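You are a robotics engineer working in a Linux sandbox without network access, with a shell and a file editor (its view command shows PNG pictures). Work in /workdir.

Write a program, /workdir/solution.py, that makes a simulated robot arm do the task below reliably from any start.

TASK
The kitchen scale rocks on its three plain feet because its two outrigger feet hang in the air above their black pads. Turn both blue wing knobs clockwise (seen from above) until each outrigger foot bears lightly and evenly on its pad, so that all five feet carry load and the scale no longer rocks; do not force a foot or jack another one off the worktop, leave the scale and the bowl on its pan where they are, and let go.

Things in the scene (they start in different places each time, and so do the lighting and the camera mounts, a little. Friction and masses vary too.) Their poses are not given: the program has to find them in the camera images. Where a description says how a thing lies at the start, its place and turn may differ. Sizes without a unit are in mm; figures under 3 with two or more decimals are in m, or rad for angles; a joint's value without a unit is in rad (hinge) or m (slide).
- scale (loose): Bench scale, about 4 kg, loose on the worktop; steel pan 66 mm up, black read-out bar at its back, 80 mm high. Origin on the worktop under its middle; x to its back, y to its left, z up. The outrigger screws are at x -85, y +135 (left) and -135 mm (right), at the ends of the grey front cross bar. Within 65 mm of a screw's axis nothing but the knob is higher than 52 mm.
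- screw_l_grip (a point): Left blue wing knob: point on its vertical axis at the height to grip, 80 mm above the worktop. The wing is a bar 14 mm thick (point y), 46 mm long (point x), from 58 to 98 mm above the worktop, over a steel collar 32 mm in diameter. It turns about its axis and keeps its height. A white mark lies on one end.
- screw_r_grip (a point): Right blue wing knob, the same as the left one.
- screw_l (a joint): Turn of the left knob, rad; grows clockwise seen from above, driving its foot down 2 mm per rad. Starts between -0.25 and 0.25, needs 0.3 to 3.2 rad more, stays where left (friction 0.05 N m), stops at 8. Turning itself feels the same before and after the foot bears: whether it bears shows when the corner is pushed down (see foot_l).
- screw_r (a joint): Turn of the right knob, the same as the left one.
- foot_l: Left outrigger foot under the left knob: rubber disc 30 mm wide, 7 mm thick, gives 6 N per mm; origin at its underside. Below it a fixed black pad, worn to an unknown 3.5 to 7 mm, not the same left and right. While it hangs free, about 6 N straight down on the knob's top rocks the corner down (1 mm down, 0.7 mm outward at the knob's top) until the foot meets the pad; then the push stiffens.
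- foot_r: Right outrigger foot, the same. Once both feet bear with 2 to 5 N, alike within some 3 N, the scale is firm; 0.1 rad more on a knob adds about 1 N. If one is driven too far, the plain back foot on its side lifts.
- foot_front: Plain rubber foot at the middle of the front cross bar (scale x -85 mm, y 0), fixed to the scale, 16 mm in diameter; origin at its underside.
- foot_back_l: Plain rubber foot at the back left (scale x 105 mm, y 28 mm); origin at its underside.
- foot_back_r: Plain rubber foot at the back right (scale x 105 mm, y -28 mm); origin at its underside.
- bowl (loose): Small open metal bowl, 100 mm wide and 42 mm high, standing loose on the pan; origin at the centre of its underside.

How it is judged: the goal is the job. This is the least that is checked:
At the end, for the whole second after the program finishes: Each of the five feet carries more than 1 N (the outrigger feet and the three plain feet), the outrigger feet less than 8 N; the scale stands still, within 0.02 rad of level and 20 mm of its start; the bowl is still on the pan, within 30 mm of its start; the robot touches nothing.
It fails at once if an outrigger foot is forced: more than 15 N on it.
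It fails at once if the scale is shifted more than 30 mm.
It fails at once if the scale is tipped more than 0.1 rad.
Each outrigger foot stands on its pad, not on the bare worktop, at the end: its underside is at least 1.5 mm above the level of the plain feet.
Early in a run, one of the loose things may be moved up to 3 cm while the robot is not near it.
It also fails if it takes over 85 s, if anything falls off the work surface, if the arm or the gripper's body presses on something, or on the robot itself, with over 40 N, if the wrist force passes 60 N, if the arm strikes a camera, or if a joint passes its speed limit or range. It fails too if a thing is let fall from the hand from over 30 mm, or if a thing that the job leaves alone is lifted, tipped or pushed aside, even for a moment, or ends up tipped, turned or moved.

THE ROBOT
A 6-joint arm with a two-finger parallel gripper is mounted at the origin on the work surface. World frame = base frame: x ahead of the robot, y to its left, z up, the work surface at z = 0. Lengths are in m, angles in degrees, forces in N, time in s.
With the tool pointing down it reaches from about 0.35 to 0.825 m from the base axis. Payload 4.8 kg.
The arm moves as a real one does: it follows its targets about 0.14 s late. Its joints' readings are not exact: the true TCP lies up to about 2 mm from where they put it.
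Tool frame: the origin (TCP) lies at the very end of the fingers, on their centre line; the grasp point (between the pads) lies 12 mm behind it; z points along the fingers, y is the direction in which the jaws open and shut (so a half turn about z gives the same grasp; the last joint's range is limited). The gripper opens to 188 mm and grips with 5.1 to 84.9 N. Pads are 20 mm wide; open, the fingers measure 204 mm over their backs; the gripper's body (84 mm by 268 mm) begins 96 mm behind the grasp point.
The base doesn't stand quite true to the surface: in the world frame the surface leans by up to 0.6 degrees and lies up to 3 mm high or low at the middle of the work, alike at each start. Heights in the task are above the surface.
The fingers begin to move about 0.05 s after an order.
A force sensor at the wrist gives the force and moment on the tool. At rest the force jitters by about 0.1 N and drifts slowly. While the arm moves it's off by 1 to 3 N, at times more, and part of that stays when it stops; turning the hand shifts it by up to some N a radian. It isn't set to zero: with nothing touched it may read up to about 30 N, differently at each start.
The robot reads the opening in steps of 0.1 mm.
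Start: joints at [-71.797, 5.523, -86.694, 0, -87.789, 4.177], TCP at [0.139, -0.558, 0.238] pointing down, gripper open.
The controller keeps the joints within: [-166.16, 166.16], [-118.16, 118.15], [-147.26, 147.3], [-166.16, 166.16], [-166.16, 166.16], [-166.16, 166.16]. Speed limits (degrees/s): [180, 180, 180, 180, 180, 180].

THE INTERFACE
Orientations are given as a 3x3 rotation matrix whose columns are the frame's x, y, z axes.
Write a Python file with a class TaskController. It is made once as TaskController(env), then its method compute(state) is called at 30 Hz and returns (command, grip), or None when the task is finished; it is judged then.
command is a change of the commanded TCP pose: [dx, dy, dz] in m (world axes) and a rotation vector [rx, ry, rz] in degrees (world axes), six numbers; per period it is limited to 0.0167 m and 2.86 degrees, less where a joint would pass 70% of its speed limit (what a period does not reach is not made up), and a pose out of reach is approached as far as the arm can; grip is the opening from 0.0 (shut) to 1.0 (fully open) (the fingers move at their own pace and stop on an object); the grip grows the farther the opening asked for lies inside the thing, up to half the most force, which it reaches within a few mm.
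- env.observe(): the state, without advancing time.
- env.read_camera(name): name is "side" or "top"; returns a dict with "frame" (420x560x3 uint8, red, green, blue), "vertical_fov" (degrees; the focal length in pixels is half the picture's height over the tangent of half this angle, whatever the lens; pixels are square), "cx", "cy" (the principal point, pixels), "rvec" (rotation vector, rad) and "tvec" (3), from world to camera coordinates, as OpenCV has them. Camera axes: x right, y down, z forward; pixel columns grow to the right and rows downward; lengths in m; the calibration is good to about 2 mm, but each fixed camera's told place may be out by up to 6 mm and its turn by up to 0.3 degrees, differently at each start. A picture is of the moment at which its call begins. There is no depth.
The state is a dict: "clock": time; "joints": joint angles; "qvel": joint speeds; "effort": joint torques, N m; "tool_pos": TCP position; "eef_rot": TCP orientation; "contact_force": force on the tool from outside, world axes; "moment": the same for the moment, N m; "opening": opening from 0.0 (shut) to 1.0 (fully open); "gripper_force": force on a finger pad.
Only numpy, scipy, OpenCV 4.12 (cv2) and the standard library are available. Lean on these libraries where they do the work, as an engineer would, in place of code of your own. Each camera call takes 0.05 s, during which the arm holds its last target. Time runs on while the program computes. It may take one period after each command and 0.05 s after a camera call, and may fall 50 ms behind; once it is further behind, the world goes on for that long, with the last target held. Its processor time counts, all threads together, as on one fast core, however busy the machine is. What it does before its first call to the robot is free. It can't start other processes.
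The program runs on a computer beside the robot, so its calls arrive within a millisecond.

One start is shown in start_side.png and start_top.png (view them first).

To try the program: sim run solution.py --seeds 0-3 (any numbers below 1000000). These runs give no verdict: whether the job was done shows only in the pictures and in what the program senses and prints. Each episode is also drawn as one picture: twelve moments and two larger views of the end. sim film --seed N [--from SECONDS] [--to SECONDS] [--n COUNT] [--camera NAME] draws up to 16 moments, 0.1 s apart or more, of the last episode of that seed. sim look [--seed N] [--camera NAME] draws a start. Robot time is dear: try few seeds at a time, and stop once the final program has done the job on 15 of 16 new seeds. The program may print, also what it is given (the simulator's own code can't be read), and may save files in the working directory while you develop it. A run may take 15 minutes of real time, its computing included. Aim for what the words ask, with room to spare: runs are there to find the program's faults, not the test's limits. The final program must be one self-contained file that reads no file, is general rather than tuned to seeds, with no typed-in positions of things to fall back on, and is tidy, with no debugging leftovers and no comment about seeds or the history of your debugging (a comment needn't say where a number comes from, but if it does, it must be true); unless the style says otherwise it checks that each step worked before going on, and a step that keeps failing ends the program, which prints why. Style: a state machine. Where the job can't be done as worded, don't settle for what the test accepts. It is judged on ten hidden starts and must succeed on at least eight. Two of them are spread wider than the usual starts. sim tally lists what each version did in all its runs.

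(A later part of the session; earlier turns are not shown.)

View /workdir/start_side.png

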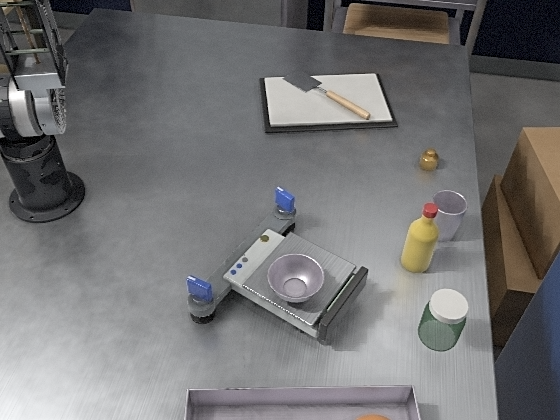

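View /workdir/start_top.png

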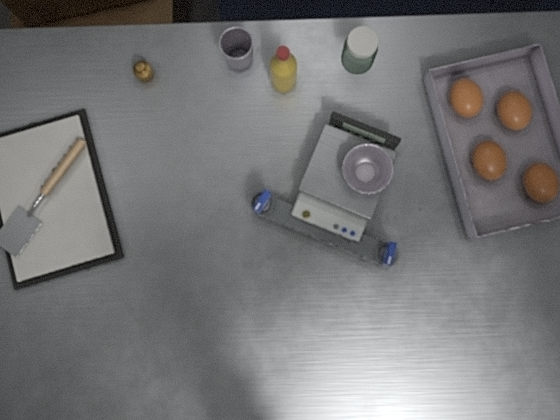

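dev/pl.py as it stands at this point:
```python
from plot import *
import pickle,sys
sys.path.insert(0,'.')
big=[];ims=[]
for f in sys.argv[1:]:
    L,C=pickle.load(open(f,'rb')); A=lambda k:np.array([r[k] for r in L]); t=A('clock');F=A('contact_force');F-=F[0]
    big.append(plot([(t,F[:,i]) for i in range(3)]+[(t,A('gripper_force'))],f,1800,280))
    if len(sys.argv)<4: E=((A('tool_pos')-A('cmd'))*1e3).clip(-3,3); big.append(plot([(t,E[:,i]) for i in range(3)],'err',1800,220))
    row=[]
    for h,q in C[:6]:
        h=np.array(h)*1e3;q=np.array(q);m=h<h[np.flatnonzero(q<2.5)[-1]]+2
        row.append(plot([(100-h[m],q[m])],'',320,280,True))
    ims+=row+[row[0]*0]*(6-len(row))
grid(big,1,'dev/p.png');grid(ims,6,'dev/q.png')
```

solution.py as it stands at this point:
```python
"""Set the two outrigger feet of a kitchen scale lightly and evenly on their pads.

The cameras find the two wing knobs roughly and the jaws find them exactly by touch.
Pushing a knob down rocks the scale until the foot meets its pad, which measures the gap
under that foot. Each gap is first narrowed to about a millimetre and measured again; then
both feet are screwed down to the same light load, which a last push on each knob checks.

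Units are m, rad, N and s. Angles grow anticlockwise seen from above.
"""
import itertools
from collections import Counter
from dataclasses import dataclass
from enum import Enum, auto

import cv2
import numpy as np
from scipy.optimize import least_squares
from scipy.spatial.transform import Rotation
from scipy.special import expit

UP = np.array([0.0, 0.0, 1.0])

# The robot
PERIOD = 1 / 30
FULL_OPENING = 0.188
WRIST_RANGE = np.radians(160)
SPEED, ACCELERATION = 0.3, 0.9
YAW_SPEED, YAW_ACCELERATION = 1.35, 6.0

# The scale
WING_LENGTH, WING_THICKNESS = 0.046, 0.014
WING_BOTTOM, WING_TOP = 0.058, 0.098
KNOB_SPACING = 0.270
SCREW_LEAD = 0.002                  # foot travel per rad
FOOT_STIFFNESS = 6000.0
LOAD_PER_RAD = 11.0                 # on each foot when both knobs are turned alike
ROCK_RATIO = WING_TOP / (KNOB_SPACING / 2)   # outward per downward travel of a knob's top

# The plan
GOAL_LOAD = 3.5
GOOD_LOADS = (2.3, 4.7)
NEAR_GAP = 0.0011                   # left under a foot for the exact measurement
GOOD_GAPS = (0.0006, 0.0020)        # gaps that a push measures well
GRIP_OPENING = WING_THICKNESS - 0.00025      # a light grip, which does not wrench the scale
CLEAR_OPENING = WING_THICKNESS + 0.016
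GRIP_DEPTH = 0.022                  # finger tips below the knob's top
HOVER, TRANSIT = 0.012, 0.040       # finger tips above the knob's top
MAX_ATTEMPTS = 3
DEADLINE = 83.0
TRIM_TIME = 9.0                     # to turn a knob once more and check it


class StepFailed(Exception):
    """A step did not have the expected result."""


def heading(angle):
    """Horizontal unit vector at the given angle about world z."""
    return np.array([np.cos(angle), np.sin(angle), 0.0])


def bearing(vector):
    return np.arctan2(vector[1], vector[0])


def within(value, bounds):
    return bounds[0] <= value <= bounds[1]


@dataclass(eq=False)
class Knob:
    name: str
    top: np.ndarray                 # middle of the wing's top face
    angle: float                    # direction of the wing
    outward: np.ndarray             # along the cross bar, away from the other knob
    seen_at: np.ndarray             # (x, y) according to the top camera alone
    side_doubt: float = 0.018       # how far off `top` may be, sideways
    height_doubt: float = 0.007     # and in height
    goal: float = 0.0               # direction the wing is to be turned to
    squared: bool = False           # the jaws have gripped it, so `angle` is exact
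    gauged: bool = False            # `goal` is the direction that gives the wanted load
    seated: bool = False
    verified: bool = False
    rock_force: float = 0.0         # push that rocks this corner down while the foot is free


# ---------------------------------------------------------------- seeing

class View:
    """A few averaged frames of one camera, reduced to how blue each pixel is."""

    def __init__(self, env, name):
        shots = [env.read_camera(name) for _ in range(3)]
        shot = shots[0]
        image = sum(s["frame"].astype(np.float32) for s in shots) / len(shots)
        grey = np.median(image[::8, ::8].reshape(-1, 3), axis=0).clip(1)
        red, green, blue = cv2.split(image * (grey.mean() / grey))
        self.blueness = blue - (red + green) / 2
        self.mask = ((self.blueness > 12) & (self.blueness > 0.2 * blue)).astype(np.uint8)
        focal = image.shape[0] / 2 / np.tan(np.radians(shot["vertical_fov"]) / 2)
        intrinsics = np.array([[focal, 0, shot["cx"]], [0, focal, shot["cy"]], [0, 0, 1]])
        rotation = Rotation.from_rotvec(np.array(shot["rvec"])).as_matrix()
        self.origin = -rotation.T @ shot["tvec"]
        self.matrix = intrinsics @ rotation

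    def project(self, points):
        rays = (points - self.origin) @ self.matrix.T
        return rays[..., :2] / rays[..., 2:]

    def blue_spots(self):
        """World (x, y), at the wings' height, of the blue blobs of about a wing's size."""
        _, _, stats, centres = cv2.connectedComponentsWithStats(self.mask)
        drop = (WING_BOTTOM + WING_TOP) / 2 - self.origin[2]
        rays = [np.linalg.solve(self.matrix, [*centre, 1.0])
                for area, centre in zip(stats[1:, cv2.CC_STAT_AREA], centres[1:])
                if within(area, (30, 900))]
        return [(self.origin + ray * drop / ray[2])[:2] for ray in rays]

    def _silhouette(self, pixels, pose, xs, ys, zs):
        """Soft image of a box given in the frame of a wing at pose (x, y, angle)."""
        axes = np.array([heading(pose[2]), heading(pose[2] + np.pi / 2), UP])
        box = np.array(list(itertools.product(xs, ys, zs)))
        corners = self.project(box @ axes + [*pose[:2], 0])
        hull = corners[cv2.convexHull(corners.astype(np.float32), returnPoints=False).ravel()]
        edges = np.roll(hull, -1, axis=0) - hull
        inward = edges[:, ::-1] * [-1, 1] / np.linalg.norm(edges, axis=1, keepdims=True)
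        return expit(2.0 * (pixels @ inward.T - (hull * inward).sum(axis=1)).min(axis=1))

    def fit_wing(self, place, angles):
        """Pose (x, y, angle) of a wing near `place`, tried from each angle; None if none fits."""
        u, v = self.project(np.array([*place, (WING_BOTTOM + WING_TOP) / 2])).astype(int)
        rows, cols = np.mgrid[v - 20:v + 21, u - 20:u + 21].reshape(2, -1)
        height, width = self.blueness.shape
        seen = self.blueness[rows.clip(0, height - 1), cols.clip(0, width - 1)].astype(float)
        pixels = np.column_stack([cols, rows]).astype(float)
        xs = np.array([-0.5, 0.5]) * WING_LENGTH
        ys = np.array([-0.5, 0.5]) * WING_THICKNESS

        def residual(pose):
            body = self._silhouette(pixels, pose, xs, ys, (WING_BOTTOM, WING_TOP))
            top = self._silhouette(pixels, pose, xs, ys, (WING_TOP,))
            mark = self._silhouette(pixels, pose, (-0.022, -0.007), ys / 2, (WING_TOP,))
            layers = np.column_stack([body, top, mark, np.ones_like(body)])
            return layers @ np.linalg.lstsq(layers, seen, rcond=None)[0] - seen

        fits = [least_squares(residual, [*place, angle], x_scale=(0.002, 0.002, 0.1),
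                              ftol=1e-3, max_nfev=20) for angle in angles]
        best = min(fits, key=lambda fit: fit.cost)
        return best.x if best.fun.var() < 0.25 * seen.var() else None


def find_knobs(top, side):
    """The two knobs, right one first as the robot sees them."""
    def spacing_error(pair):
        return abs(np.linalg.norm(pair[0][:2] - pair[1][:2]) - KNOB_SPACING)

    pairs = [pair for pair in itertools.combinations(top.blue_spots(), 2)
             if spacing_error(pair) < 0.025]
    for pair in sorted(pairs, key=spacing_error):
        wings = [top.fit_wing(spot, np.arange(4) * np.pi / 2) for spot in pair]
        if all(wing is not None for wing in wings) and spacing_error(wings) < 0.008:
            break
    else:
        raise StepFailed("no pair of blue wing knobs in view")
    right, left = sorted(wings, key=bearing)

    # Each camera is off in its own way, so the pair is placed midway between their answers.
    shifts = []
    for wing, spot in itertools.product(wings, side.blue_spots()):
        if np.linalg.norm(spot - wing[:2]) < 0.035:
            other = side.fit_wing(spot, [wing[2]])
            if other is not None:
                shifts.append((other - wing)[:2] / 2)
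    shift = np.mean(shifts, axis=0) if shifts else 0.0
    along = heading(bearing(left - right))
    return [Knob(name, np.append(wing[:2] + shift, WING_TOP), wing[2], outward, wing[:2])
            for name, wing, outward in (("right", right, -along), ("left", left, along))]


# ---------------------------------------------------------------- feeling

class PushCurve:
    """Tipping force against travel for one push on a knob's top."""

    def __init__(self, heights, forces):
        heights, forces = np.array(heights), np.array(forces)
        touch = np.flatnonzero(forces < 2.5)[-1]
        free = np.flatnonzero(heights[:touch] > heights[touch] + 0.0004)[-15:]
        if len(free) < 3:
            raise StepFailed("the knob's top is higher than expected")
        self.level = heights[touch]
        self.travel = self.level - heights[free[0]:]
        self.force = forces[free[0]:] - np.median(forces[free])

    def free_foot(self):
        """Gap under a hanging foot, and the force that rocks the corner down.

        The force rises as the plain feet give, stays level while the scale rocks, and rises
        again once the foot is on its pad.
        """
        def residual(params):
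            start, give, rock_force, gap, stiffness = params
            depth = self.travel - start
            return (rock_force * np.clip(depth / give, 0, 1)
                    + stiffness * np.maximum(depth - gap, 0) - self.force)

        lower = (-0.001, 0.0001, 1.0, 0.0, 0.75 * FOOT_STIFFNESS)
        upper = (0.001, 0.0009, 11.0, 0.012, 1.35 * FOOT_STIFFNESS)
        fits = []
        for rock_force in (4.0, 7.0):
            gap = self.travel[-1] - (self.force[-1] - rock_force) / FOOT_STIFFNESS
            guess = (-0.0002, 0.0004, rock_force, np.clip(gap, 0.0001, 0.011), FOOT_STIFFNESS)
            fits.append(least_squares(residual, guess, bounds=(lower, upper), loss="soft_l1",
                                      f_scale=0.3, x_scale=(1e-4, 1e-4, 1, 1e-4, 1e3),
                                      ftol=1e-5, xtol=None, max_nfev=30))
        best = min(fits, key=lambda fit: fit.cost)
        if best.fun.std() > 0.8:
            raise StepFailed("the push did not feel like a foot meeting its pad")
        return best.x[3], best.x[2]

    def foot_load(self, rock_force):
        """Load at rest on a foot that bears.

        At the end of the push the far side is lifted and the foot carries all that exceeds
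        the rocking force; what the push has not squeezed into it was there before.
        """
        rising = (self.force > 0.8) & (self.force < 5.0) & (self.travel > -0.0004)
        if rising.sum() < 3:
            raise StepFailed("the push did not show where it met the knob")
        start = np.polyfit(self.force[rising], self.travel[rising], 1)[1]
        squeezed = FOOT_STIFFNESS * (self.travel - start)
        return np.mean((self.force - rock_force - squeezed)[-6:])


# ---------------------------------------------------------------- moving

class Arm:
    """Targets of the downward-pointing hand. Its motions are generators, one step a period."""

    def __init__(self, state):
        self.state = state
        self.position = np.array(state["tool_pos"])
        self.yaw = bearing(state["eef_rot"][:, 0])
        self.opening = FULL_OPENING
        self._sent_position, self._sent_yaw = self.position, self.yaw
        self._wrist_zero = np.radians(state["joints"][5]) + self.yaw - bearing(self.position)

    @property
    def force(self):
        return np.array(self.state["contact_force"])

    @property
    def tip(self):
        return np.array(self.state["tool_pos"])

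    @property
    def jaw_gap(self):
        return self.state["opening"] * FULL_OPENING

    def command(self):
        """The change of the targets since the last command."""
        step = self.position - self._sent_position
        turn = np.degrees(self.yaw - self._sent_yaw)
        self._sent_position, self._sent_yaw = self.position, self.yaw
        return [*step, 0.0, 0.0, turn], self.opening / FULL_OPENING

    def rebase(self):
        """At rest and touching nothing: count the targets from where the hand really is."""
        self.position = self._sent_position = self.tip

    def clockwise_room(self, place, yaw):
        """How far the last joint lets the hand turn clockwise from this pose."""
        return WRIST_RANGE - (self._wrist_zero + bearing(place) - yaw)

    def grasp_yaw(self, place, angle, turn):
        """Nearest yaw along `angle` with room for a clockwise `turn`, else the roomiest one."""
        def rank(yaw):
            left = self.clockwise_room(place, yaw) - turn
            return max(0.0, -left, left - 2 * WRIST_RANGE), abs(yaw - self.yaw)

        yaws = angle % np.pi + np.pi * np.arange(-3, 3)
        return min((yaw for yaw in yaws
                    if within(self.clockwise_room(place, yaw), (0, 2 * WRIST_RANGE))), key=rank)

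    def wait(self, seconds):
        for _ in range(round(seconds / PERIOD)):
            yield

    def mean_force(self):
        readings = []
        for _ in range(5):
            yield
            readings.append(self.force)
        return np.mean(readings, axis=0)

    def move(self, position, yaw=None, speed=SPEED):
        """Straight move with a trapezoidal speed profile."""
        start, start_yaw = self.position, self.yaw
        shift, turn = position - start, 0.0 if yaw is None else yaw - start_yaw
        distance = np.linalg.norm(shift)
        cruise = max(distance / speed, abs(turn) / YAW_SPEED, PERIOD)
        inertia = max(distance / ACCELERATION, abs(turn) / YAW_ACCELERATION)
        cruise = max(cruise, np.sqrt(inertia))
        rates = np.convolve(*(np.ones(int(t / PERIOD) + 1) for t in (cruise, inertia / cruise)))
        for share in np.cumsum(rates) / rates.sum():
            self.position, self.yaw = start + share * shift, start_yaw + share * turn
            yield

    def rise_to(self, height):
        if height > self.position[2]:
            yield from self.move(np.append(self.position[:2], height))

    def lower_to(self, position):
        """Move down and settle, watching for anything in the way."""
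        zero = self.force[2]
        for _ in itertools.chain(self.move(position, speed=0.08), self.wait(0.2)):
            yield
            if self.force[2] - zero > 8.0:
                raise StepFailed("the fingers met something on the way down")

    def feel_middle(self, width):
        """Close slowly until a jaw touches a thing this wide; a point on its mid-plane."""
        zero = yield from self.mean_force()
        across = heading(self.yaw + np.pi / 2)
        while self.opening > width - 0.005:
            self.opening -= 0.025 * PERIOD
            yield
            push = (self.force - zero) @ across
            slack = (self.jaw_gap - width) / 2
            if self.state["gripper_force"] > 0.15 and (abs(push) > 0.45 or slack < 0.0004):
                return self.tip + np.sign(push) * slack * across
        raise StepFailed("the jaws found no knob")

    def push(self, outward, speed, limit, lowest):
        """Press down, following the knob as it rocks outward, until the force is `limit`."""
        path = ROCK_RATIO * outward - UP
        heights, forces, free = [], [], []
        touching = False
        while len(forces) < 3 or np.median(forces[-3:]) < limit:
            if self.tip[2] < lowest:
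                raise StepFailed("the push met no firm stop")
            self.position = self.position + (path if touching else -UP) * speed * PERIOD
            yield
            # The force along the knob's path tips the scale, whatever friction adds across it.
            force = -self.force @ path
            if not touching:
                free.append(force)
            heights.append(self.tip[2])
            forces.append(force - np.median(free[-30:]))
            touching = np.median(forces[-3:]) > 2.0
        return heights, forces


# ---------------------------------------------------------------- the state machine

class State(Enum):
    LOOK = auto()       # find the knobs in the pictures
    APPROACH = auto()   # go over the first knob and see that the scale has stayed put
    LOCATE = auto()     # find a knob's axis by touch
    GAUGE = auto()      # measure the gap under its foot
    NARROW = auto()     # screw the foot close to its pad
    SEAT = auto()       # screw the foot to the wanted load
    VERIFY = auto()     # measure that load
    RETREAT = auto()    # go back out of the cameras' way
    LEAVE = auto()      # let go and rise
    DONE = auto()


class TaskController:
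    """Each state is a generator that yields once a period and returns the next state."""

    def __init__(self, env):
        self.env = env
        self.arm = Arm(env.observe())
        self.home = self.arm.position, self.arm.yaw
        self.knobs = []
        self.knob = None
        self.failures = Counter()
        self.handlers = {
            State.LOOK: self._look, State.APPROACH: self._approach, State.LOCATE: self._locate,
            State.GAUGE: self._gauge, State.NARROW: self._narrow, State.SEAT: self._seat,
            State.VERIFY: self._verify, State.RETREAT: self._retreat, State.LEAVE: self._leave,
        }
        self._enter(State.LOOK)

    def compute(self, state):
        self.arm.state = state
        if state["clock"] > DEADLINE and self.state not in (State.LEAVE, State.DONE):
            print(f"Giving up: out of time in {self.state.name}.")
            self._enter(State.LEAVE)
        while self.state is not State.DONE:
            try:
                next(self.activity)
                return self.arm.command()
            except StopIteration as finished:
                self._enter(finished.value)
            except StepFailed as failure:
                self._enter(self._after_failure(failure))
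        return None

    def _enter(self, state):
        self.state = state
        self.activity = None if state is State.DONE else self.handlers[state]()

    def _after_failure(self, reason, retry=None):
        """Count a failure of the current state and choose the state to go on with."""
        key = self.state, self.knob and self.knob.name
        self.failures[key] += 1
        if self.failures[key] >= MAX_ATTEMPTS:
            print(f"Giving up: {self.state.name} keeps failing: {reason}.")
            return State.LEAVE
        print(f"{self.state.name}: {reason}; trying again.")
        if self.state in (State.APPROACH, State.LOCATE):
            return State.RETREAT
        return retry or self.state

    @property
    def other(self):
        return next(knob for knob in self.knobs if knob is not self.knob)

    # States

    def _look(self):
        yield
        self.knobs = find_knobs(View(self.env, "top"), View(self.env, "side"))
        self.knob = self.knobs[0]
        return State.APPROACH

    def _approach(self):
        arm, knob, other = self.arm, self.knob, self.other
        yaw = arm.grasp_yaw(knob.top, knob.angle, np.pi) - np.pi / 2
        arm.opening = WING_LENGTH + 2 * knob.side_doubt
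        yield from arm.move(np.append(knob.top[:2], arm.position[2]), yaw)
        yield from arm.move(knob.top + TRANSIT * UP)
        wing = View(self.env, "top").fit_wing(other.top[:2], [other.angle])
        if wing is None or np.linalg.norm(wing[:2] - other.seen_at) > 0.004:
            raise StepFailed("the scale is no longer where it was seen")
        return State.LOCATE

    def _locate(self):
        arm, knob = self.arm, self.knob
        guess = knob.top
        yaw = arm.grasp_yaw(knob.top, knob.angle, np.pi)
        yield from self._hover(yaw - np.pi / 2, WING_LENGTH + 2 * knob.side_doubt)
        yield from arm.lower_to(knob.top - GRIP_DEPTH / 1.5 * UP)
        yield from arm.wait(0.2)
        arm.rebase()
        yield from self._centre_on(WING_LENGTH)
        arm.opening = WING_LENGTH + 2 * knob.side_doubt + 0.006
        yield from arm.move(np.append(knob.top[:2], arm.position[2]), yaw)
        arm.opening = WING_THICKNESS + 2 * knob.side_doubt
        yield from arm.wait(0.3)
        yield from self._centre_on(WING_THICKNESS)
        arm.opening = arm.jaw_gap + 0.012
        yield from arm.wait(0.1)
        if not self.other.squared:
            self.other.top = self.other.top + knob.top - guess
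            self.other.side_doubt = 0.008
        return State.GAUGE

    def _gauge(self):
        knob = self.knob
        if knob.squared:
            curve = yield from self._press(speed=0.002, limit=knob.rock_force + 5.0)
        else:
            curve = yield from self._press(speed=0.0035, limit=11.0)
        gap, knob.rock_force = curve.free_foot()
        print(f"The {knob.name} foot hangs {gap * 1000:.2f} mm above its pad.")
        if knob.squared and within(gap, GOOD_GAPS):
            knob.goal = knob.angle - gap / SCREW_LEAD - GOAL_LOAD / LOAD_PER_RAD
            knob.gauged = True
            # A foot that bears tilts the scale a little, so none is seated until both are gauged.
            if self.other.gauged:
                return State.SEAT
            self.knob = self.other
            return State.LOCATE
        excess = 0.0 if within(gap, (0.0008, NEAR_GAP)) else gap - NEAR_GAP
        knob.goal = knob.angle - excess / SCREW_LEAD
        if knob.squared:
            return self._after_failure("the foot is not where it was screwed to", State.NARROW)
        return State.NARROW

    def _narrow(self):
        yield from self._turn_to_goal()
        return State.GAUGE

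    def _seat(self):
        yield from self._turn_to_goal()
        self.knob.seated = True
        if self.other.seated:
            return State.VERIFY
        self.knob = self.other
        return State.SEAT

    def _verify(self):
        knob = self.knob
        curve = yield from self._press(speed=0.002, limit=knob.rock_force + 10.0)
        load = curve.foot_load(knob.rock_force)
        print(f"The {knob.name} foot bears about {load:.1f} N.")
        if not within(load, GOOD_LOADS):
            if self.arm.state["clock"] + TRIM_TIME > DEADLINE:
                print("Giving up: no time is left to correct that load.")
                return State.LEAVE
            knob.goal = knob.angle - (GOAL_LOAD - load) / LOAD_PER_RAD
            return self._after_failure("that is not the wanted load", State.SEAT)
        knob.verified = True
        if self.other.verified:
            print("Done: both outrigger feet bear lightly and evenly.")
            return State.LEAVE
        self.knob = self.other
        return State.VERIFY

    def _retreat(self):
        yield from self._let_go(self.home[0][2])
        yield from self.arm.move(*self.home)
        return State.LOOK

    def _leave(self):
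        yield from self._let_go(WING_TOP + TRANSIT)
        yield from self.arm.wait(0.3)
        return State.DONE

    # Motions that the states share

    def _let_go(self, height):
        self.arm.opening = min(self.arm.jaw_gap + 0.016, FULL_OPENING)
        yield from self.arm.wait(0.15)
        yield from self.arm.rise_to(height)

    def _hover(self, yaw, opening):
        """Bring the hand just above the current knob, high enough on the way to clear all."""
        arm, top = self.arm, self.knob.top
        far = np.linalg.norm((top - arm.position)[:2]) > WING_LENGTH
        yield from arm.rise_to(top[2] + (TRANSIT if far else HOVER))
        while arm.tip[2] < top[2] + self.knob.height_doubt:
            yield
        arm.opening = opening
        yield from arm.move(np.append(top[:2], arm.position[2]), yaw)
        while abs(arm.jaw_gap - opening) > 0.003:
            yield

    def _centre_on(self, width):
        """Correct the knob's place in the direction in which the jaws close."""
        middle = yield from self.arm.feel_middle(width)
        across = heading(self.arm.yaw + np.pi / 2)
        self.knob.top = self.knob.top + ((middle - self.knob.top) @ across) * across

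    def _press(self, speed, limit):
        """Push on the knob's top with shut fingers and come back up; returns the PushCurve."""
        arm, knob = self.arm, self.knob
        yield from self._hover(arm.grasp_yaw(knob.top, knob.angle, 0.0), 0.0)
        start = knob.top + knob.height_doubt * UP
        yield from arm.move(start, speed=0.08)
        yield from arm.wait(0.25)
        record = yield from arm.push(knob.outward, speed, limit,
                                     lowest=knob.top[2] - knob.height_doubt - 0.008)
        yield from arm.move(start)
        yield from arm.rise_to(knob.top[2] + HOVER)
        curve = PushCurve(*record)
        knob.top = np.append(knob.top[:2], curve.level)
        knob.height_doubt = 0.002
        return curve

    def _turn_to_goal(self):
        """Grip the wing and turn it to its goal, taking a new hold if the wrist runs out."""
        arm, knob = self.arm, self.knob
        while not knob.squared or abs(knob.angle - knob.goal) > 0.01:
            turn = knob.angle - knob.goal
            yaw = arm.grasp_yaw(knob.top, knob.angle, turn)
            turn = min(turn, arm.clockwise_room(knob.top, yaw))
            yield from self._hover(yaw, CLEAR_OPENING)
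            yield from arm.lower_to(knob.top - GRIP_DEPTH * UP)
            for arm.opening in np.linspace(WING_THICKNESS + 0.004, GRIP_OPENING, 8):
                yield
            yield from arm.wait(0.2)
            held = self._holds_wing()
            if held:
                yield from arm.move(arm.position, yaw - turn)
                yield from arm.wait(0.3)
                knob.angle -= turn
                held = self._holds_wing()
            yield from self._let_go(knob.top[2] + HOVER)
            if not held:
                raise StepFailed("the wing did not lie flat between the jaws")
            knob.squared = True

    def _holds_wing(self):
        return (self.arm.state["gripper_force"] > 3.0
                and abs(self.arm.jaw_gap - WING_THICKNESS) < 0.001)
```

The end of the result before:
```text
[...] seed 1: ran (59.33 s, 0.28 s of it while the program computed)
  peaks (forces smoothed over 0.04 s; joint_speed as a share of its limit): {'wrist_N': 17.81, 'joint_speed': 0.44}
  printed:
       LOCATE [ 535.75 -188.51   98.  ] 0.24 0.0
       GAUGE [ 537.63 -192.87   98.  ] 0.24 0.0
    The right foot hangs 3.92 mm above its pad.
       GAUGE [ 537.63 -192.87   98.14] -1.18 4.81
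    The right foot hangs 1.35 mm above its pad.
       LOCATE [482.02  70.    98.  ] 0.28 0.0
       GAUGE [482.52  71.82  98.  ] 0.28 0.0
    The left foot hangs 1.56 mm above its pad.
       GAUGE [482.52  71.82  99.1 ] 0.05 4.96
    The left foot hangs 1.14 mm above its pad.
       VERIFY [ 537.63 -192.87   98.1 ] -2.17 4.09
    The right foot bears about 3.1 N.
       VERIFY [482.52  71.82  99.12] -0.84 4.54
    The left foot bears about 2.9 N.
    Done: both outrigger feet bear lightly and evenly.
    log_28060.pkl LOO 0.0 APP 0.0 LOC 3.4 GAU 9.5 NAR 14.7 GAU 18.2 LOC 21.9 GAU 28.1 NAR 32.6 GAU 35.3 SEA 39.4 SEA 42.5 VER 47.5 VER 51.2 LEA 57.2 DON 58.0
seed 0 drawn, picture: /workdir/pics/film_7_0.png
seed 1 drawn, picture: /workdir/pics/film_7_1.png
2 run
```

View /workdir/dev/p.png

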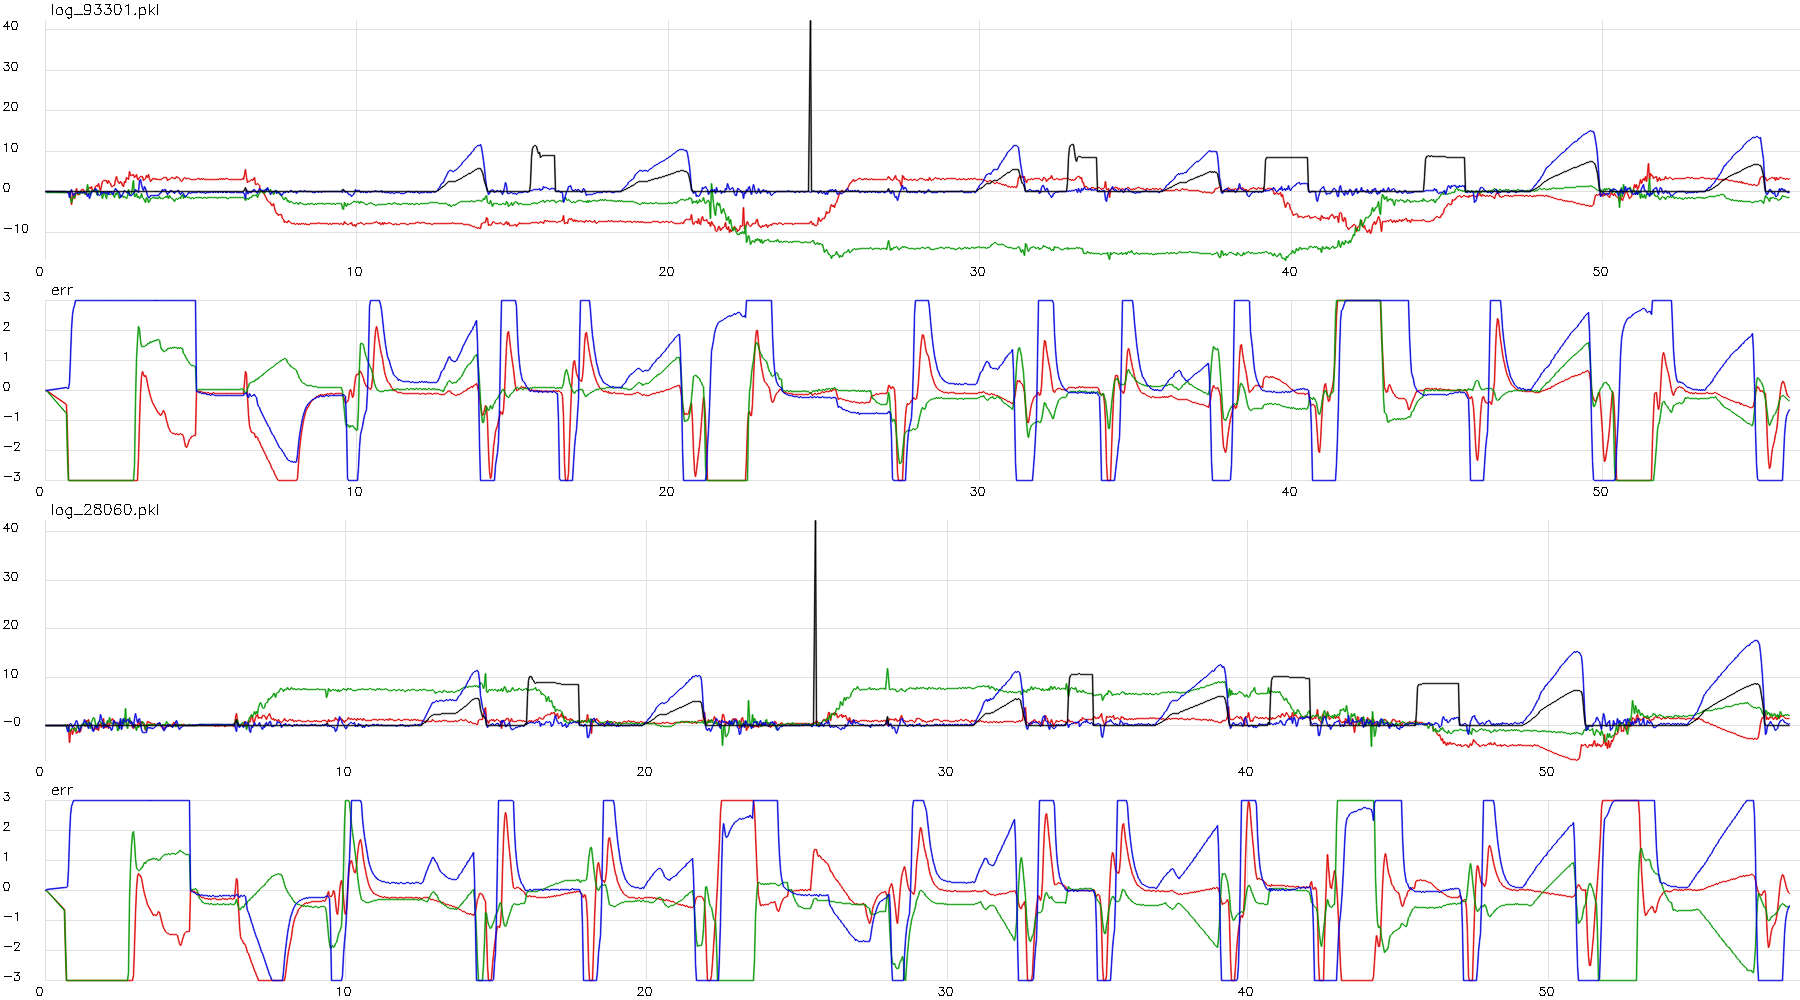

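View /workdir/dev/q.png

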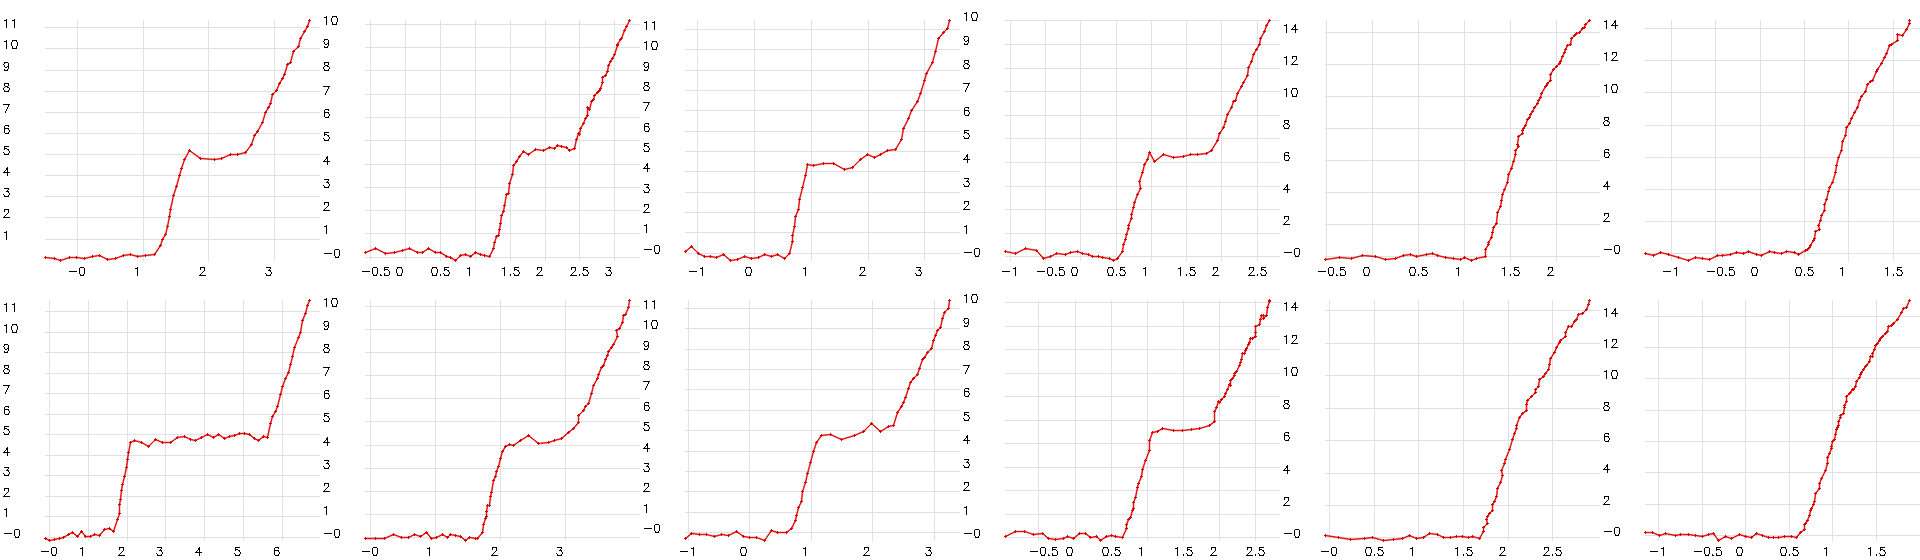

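```bash
cd /workdir; python3 - <<'E'
s=open('solution.py').read()
def r(a,b):
    global s
    assert s.count(a)==1,a
    s=s.replace(a,b)
r("GRIP_OPENING = WING_THICKNESS - 0.00025      # a light grip, which does not wrench the scale","SQUEEZE = 0.00025                   # a light grip, which does not wrench the scale")
r("np.linspace(WING_THICKNESS + 0.004, GRIP_OPENING, 8)","WING_THICKNESS + np.linspace(0.005, -SQUEEZE, 10)")
r("""        while self.opening > width - 0.005:
            self.opening -= 0.025 * PERIOD
""","""        for opening in np.arange(self.opening, width - 0.005, -0.02 * PERIOD):
            self.opening = max(opening, width - SQUEEZE)
""")
r("""    def mean_force(self):""","""    def wait_until(self, condition, complaint):
        for _ in self.wait(1.5):
            if condition():
                return
            yield
        raise StepFailed(complaint)

    def mean_force(self):""")
r("""        while arm.tip[2] < top[2] + self.knob.height_doubt:
            yield
""","""        yield from arm.wait_until(lambda: arm.tip[2] > top[2] + self.knob.height_doubt,
                                  "the hand did not rise clear of the knob")
""")
r("""        while abs(arm.jaw_gap - opening) > 0.003:
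            yield
""","""        yield from arm.wait_until(lambda: abs(arm.jaw_gap - opening) < 0.003,
                                  "the jaws are blocked")
""")
r("""        self.arm.opening = min(self.arm.jaw_gap + 0.016, FULL_OPENING)
        yield from self.arm.wait(0.15)
        yield from self.arm.rise_to(height)
""","""        \"\"\"Open the jaws, unless they are shut for pushing, and rise.\"\"\"
        arm = self.arm
        if arm.opening > 0:
            arm.opening = min(arm.jaw_gap + 0.016, FULL_OPENING)
            yield from arm.wait(0.15)
        yield from arm.rise_to(height)
""")
r("""> 8.0:
""","""> 8.0:
                self.position = self.tip
""")
r("DEADLINE = 83.0","DEADLINE = 82.0")
r("speed=0.0035","speed=0.003")
r("GRIP_DEPTH = 0.022                  # finger tips below","FEEL_DEPTH, GRIP_DEPTH = 0.016, 0.022   # finger tips below")
r("GRIP_DEPTH / 1.5","FEEL_DEPTH")
r("""        if wing is None or np.linalg.norm(wing[:2] - other.seen_at) > 0.004:
            raise""","""        if wing is None:
            # Missing once, it may have moved; missing after a fresh look too, the arm hides it.
            moved = not self.failures[State.APPROACH, knob.name]
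        else:
            moved = np.linalg.norm(wing[:2] - other.seen_at) > 0.004
        if moved:
            raise""")
open('solution.py','w').write(s)
E
cat solution.py dev/wrap.py > dev/logged.py; sim run dev/logged.py --seeds 2-6; python3 dev/pl.py $(ls -tr log_*.pkl); mv log_*.pkl dev/
```

View /workdir/dev/p.png

View /workdir/dev/q.png

```text
seed 2: ran (62.0 s, 0.32 s of it while the program computed)
  peaks (forces smoothed over 0.04 s; joint_speed as a share of its limit): {'wrist_N': 15.5, 'joint_speed': 0.47}
  printed:
       LOCATE [ 461.06 -141.69   98.  ] -0.22 0.0
       GAUGE [ 454.98 -145.08   98.  ] -0.22 0.0
    The right foot hangs 1.76 mm above its pad.
       GAUGE [ 454.98 -145.08   98.44] -0.55 4.63
    The right foot hangs 1.21 mm above its pad.
       LOCATE [498.54 121.55  98.  ] -0.12 0.0
       GAUGE [499.42 121.58  98.  ] -0.12 0.0
    The left foot hangs 3.42 mm above its pad.
       GAUGE [499.42 121.58  99.26] -1.28 4.59
    The left foot hangs 1.38 mm above its pad.
       VERIFY [ 454.98 -145.08   98.46] -1.48 4.43
    The right foot bears about 3.0 N.
       VERIFY [499.42 121.58  99.22] -2.29 3.98
    The left foot bears about 2.6 N.
    Done: both outrigger feet bear lightly and evenly.
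    log_6947.pkl LOO 0.0 APP 0.0 LOC 3.4 GAU 10.2 NAR 15.3 GAU 18.1 LOC 22.0 GAU 29.0 NAR 34.5 GAU 37.9 SEA 42.0 SEA 45.3 VER 50.3 VER 54.3 LEA 60.0 DON 60.7
seed 3: ran (62.13 s, 0.24 s of it while the program computed)
  peaks (forces smoothed over 0.04 s; joint_speed as a share of its limit): {'wrist_N': 16.39, 'joint_speed': 0.44}
  printed:
       LOCATE [ 539.09 -237.79   98.  ] -0.06 0.0
       GAUGE [ 536.9  -235.83   98.  ] -0.06 0.0
    The right foot hangs 3.13 mm above its pad.
       GAUGE [ 536.9  -235.83   98.01] -1.08 4.52
    The right foot hangs 1.37 mm above its pad.
       LOCATE [491.62  30.32  98.  ] 0.06 0.0
       GAUGE [492.21  30.98  98.  ] 0.06 0.0
    The left foot hangs 2.26 mm above its pad.
       GAUGE [492.21  30.98  98.96] -0.52 4.86
    The left foot hangs 1.23 mm above its pad.
       VERIFY [ 536.9  -235.83   97.97] -2.08 4.3
    The right foot bears about 3.0 N.
       VERIFY [492.21  30.98  98.93] -1.46 4.6
    The left foot bears about 2.5 N.
    Done: both outrigger feet bear lightly and evenly.
    log_85456.pkl LOO 0.0 APP 0.0 LOC 3.3 GAU 10.5 NAR 16.1 GAU 19.4 LOC 23.0 GAU 29.8 NAR 35.1 GAU 38.1 SEA 42.0 SEA 45.3 VER 50.3 VER 54.0 LEA 60.2 DON 60.8
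seed 4: ran (58.79 s, 0.34 s of it while the program computed)
  peaks (forces smoothed over 0.04 s; joint_speed as a share of its limit): {'wrist_N': 16.43, 'joint_speed': 0.56}
  printed:
       LOCATE [470.4  -97.07  98.  ] -0.5 0.0
       GAUGE [476.01 -98.56  98.  ] -0.5 0.0
    The right foot hangs 2.34 mm above its pad.
       GAUGE [476.01 -98.56  98.53] -1.12 4.69
    The right foot hangs 1.24 mm above its pad.
       LOCATE [621.88 127.21  98.  ] 5.44 0.0
       GAUGE [621.57 129.23  98.  ] 5.44 0.0
    The left foot hangs 1.08 mm above its pad.
       GAUGE [621.57 129.23  99.07] 5.44 4.67
    The left foot hangs 1.00 mm above its pad.
       VERIFY [476.01 -98.56  98.49] -2.06 4.18
    The right foot bears about 3.1 N.
       VERIFY [621.57 129.23  99.01] 4.62 4.74
    The left foot bears about 2.9 N.
    Done: both outrigger feet bear lightly and evenly.
    log_211169.pkl LOO 0.0 APP 0.0 LOC 3.5 GAU 10.0 NAR 15.4 GAU 18.4 LOC 22.1 GAU 28.7 NAR 33.3 GAU 35.7 SEA 39.3 SEA 42.5 VER 47.4 VER 51.4 LEA 56.8 DON 57.5
seed 5: ran (61.73 s, 0.35 s of it while the program computed)
  peaks (forces smoothed over 0.04 s; joint_speed as a share of its limit): {'wrist_N': 16.12, 'joint_speed': 0.51}
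  printed:
       LOCATE [476.31  -0.9   98.  ] -0.32 0.0
       GAUGE [479.02  -5.14  98.  ] -0.32 0.0
    The right foot hangs 0.55 mm above its pad.
       GAUGE [479.02  -5.14  98.84] -0.05 5.09
    The right foot hangs 1.00 mm above its pad.
       LOCATE [519.98 260.6   98.  ] -0.36 0.0
       GAUGE [519.41 261.91  98.  ] -0.36 0.0
    The left foot hangs 2.29 mm above its pad.
       GAUGE [519.41 261.91  99.77] -0.95 4.72
    The left foot hangs 1.21 mm above its pad.
       VERIFY [479.02  -5.14  98.83] -0.86 4.75
    The right foot bears about 3.3 N.
       VERIFY [519.41 261.91  99.78] -1.88 4.32
    The left foot bears about 2.8 N.
    Done: both outrigger feet bear lightly and evenly.
    log_43091.pkl LOO 0.0 APP 0.0 LOC 3.9 GAU 10.4 NAR 15.1 GAU 20.2 LOC 24.2 GAU 30.7 NAR 35.5 GAU 38.5 SEA 42.2 SEA 45.4 VER 50.3 VER 54.3 LEA 59.8 DON 60.4
seed 6: ran (61.69 s, 0.21 s of it while the program computed)
  peaks (forces smoothed over 0.04 s; joint_speed as a share of its limit): {'wrist_N': 17.37, 'joint_speed': 0.44}
  printed:
       LOCATE [ 508.68 -215.41   98.  ] 0.01 0.0
       GAUGE [ 508.42 -217.31   98.  ] 0.01 0.0
    The right foot hangs 3.25 mm above its pad.
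       GAUGE [ 508.42 -217.31   98.11] -1.07 5.57
    The right foot hangs 1.38 mm above its pad.
       LOCATE [467.22  49.64  98.  ] -0.0 0.0
       GAUGE [468.3   50.08  98.  ] -0.0 0.0
    The left foot hangs 1.47 mm above its pad.
       GAUGE [468.3   50.08  99.02] -0.19 4.38
    The left foot hangs 1.24 mm above its pad.
       VERIFY [ 508.42 -217.31   98.12] -2.07 4.93
    The right foot bears about 2.8 N.
       VERIFY [468.3   50.08  99.01] -1.13 4.25
    The left foot bears about 2.6 N.
    Done: both outrigger feet bear lightly and evenly.
    log_96589.pkl LOO 0.0 APP 0.0 LOC 3.2 GAU 10.3 NAR 16.0 GAU 19.4 LOC 23.4 GAU 30.2 NAR 35.1 GAU 37.8 SEA 41.8 SEA 45.0 VER 50.0 VER 53.8 LEA 59.7 DON 60.4
seed 2 drawn, picture: /workdir/pics/film_12_2.png
seed 3 drawn, picture: /workdir/pics/film_12_3.png
seed 4 drawn, picture: /workdir/pics/film_12_4.png
seed 5 drawn, picture: /workdir/pics/film_12_5.png
seed 6 drawn, picture: /workdir/pics/film_12_6.png
5 run
```

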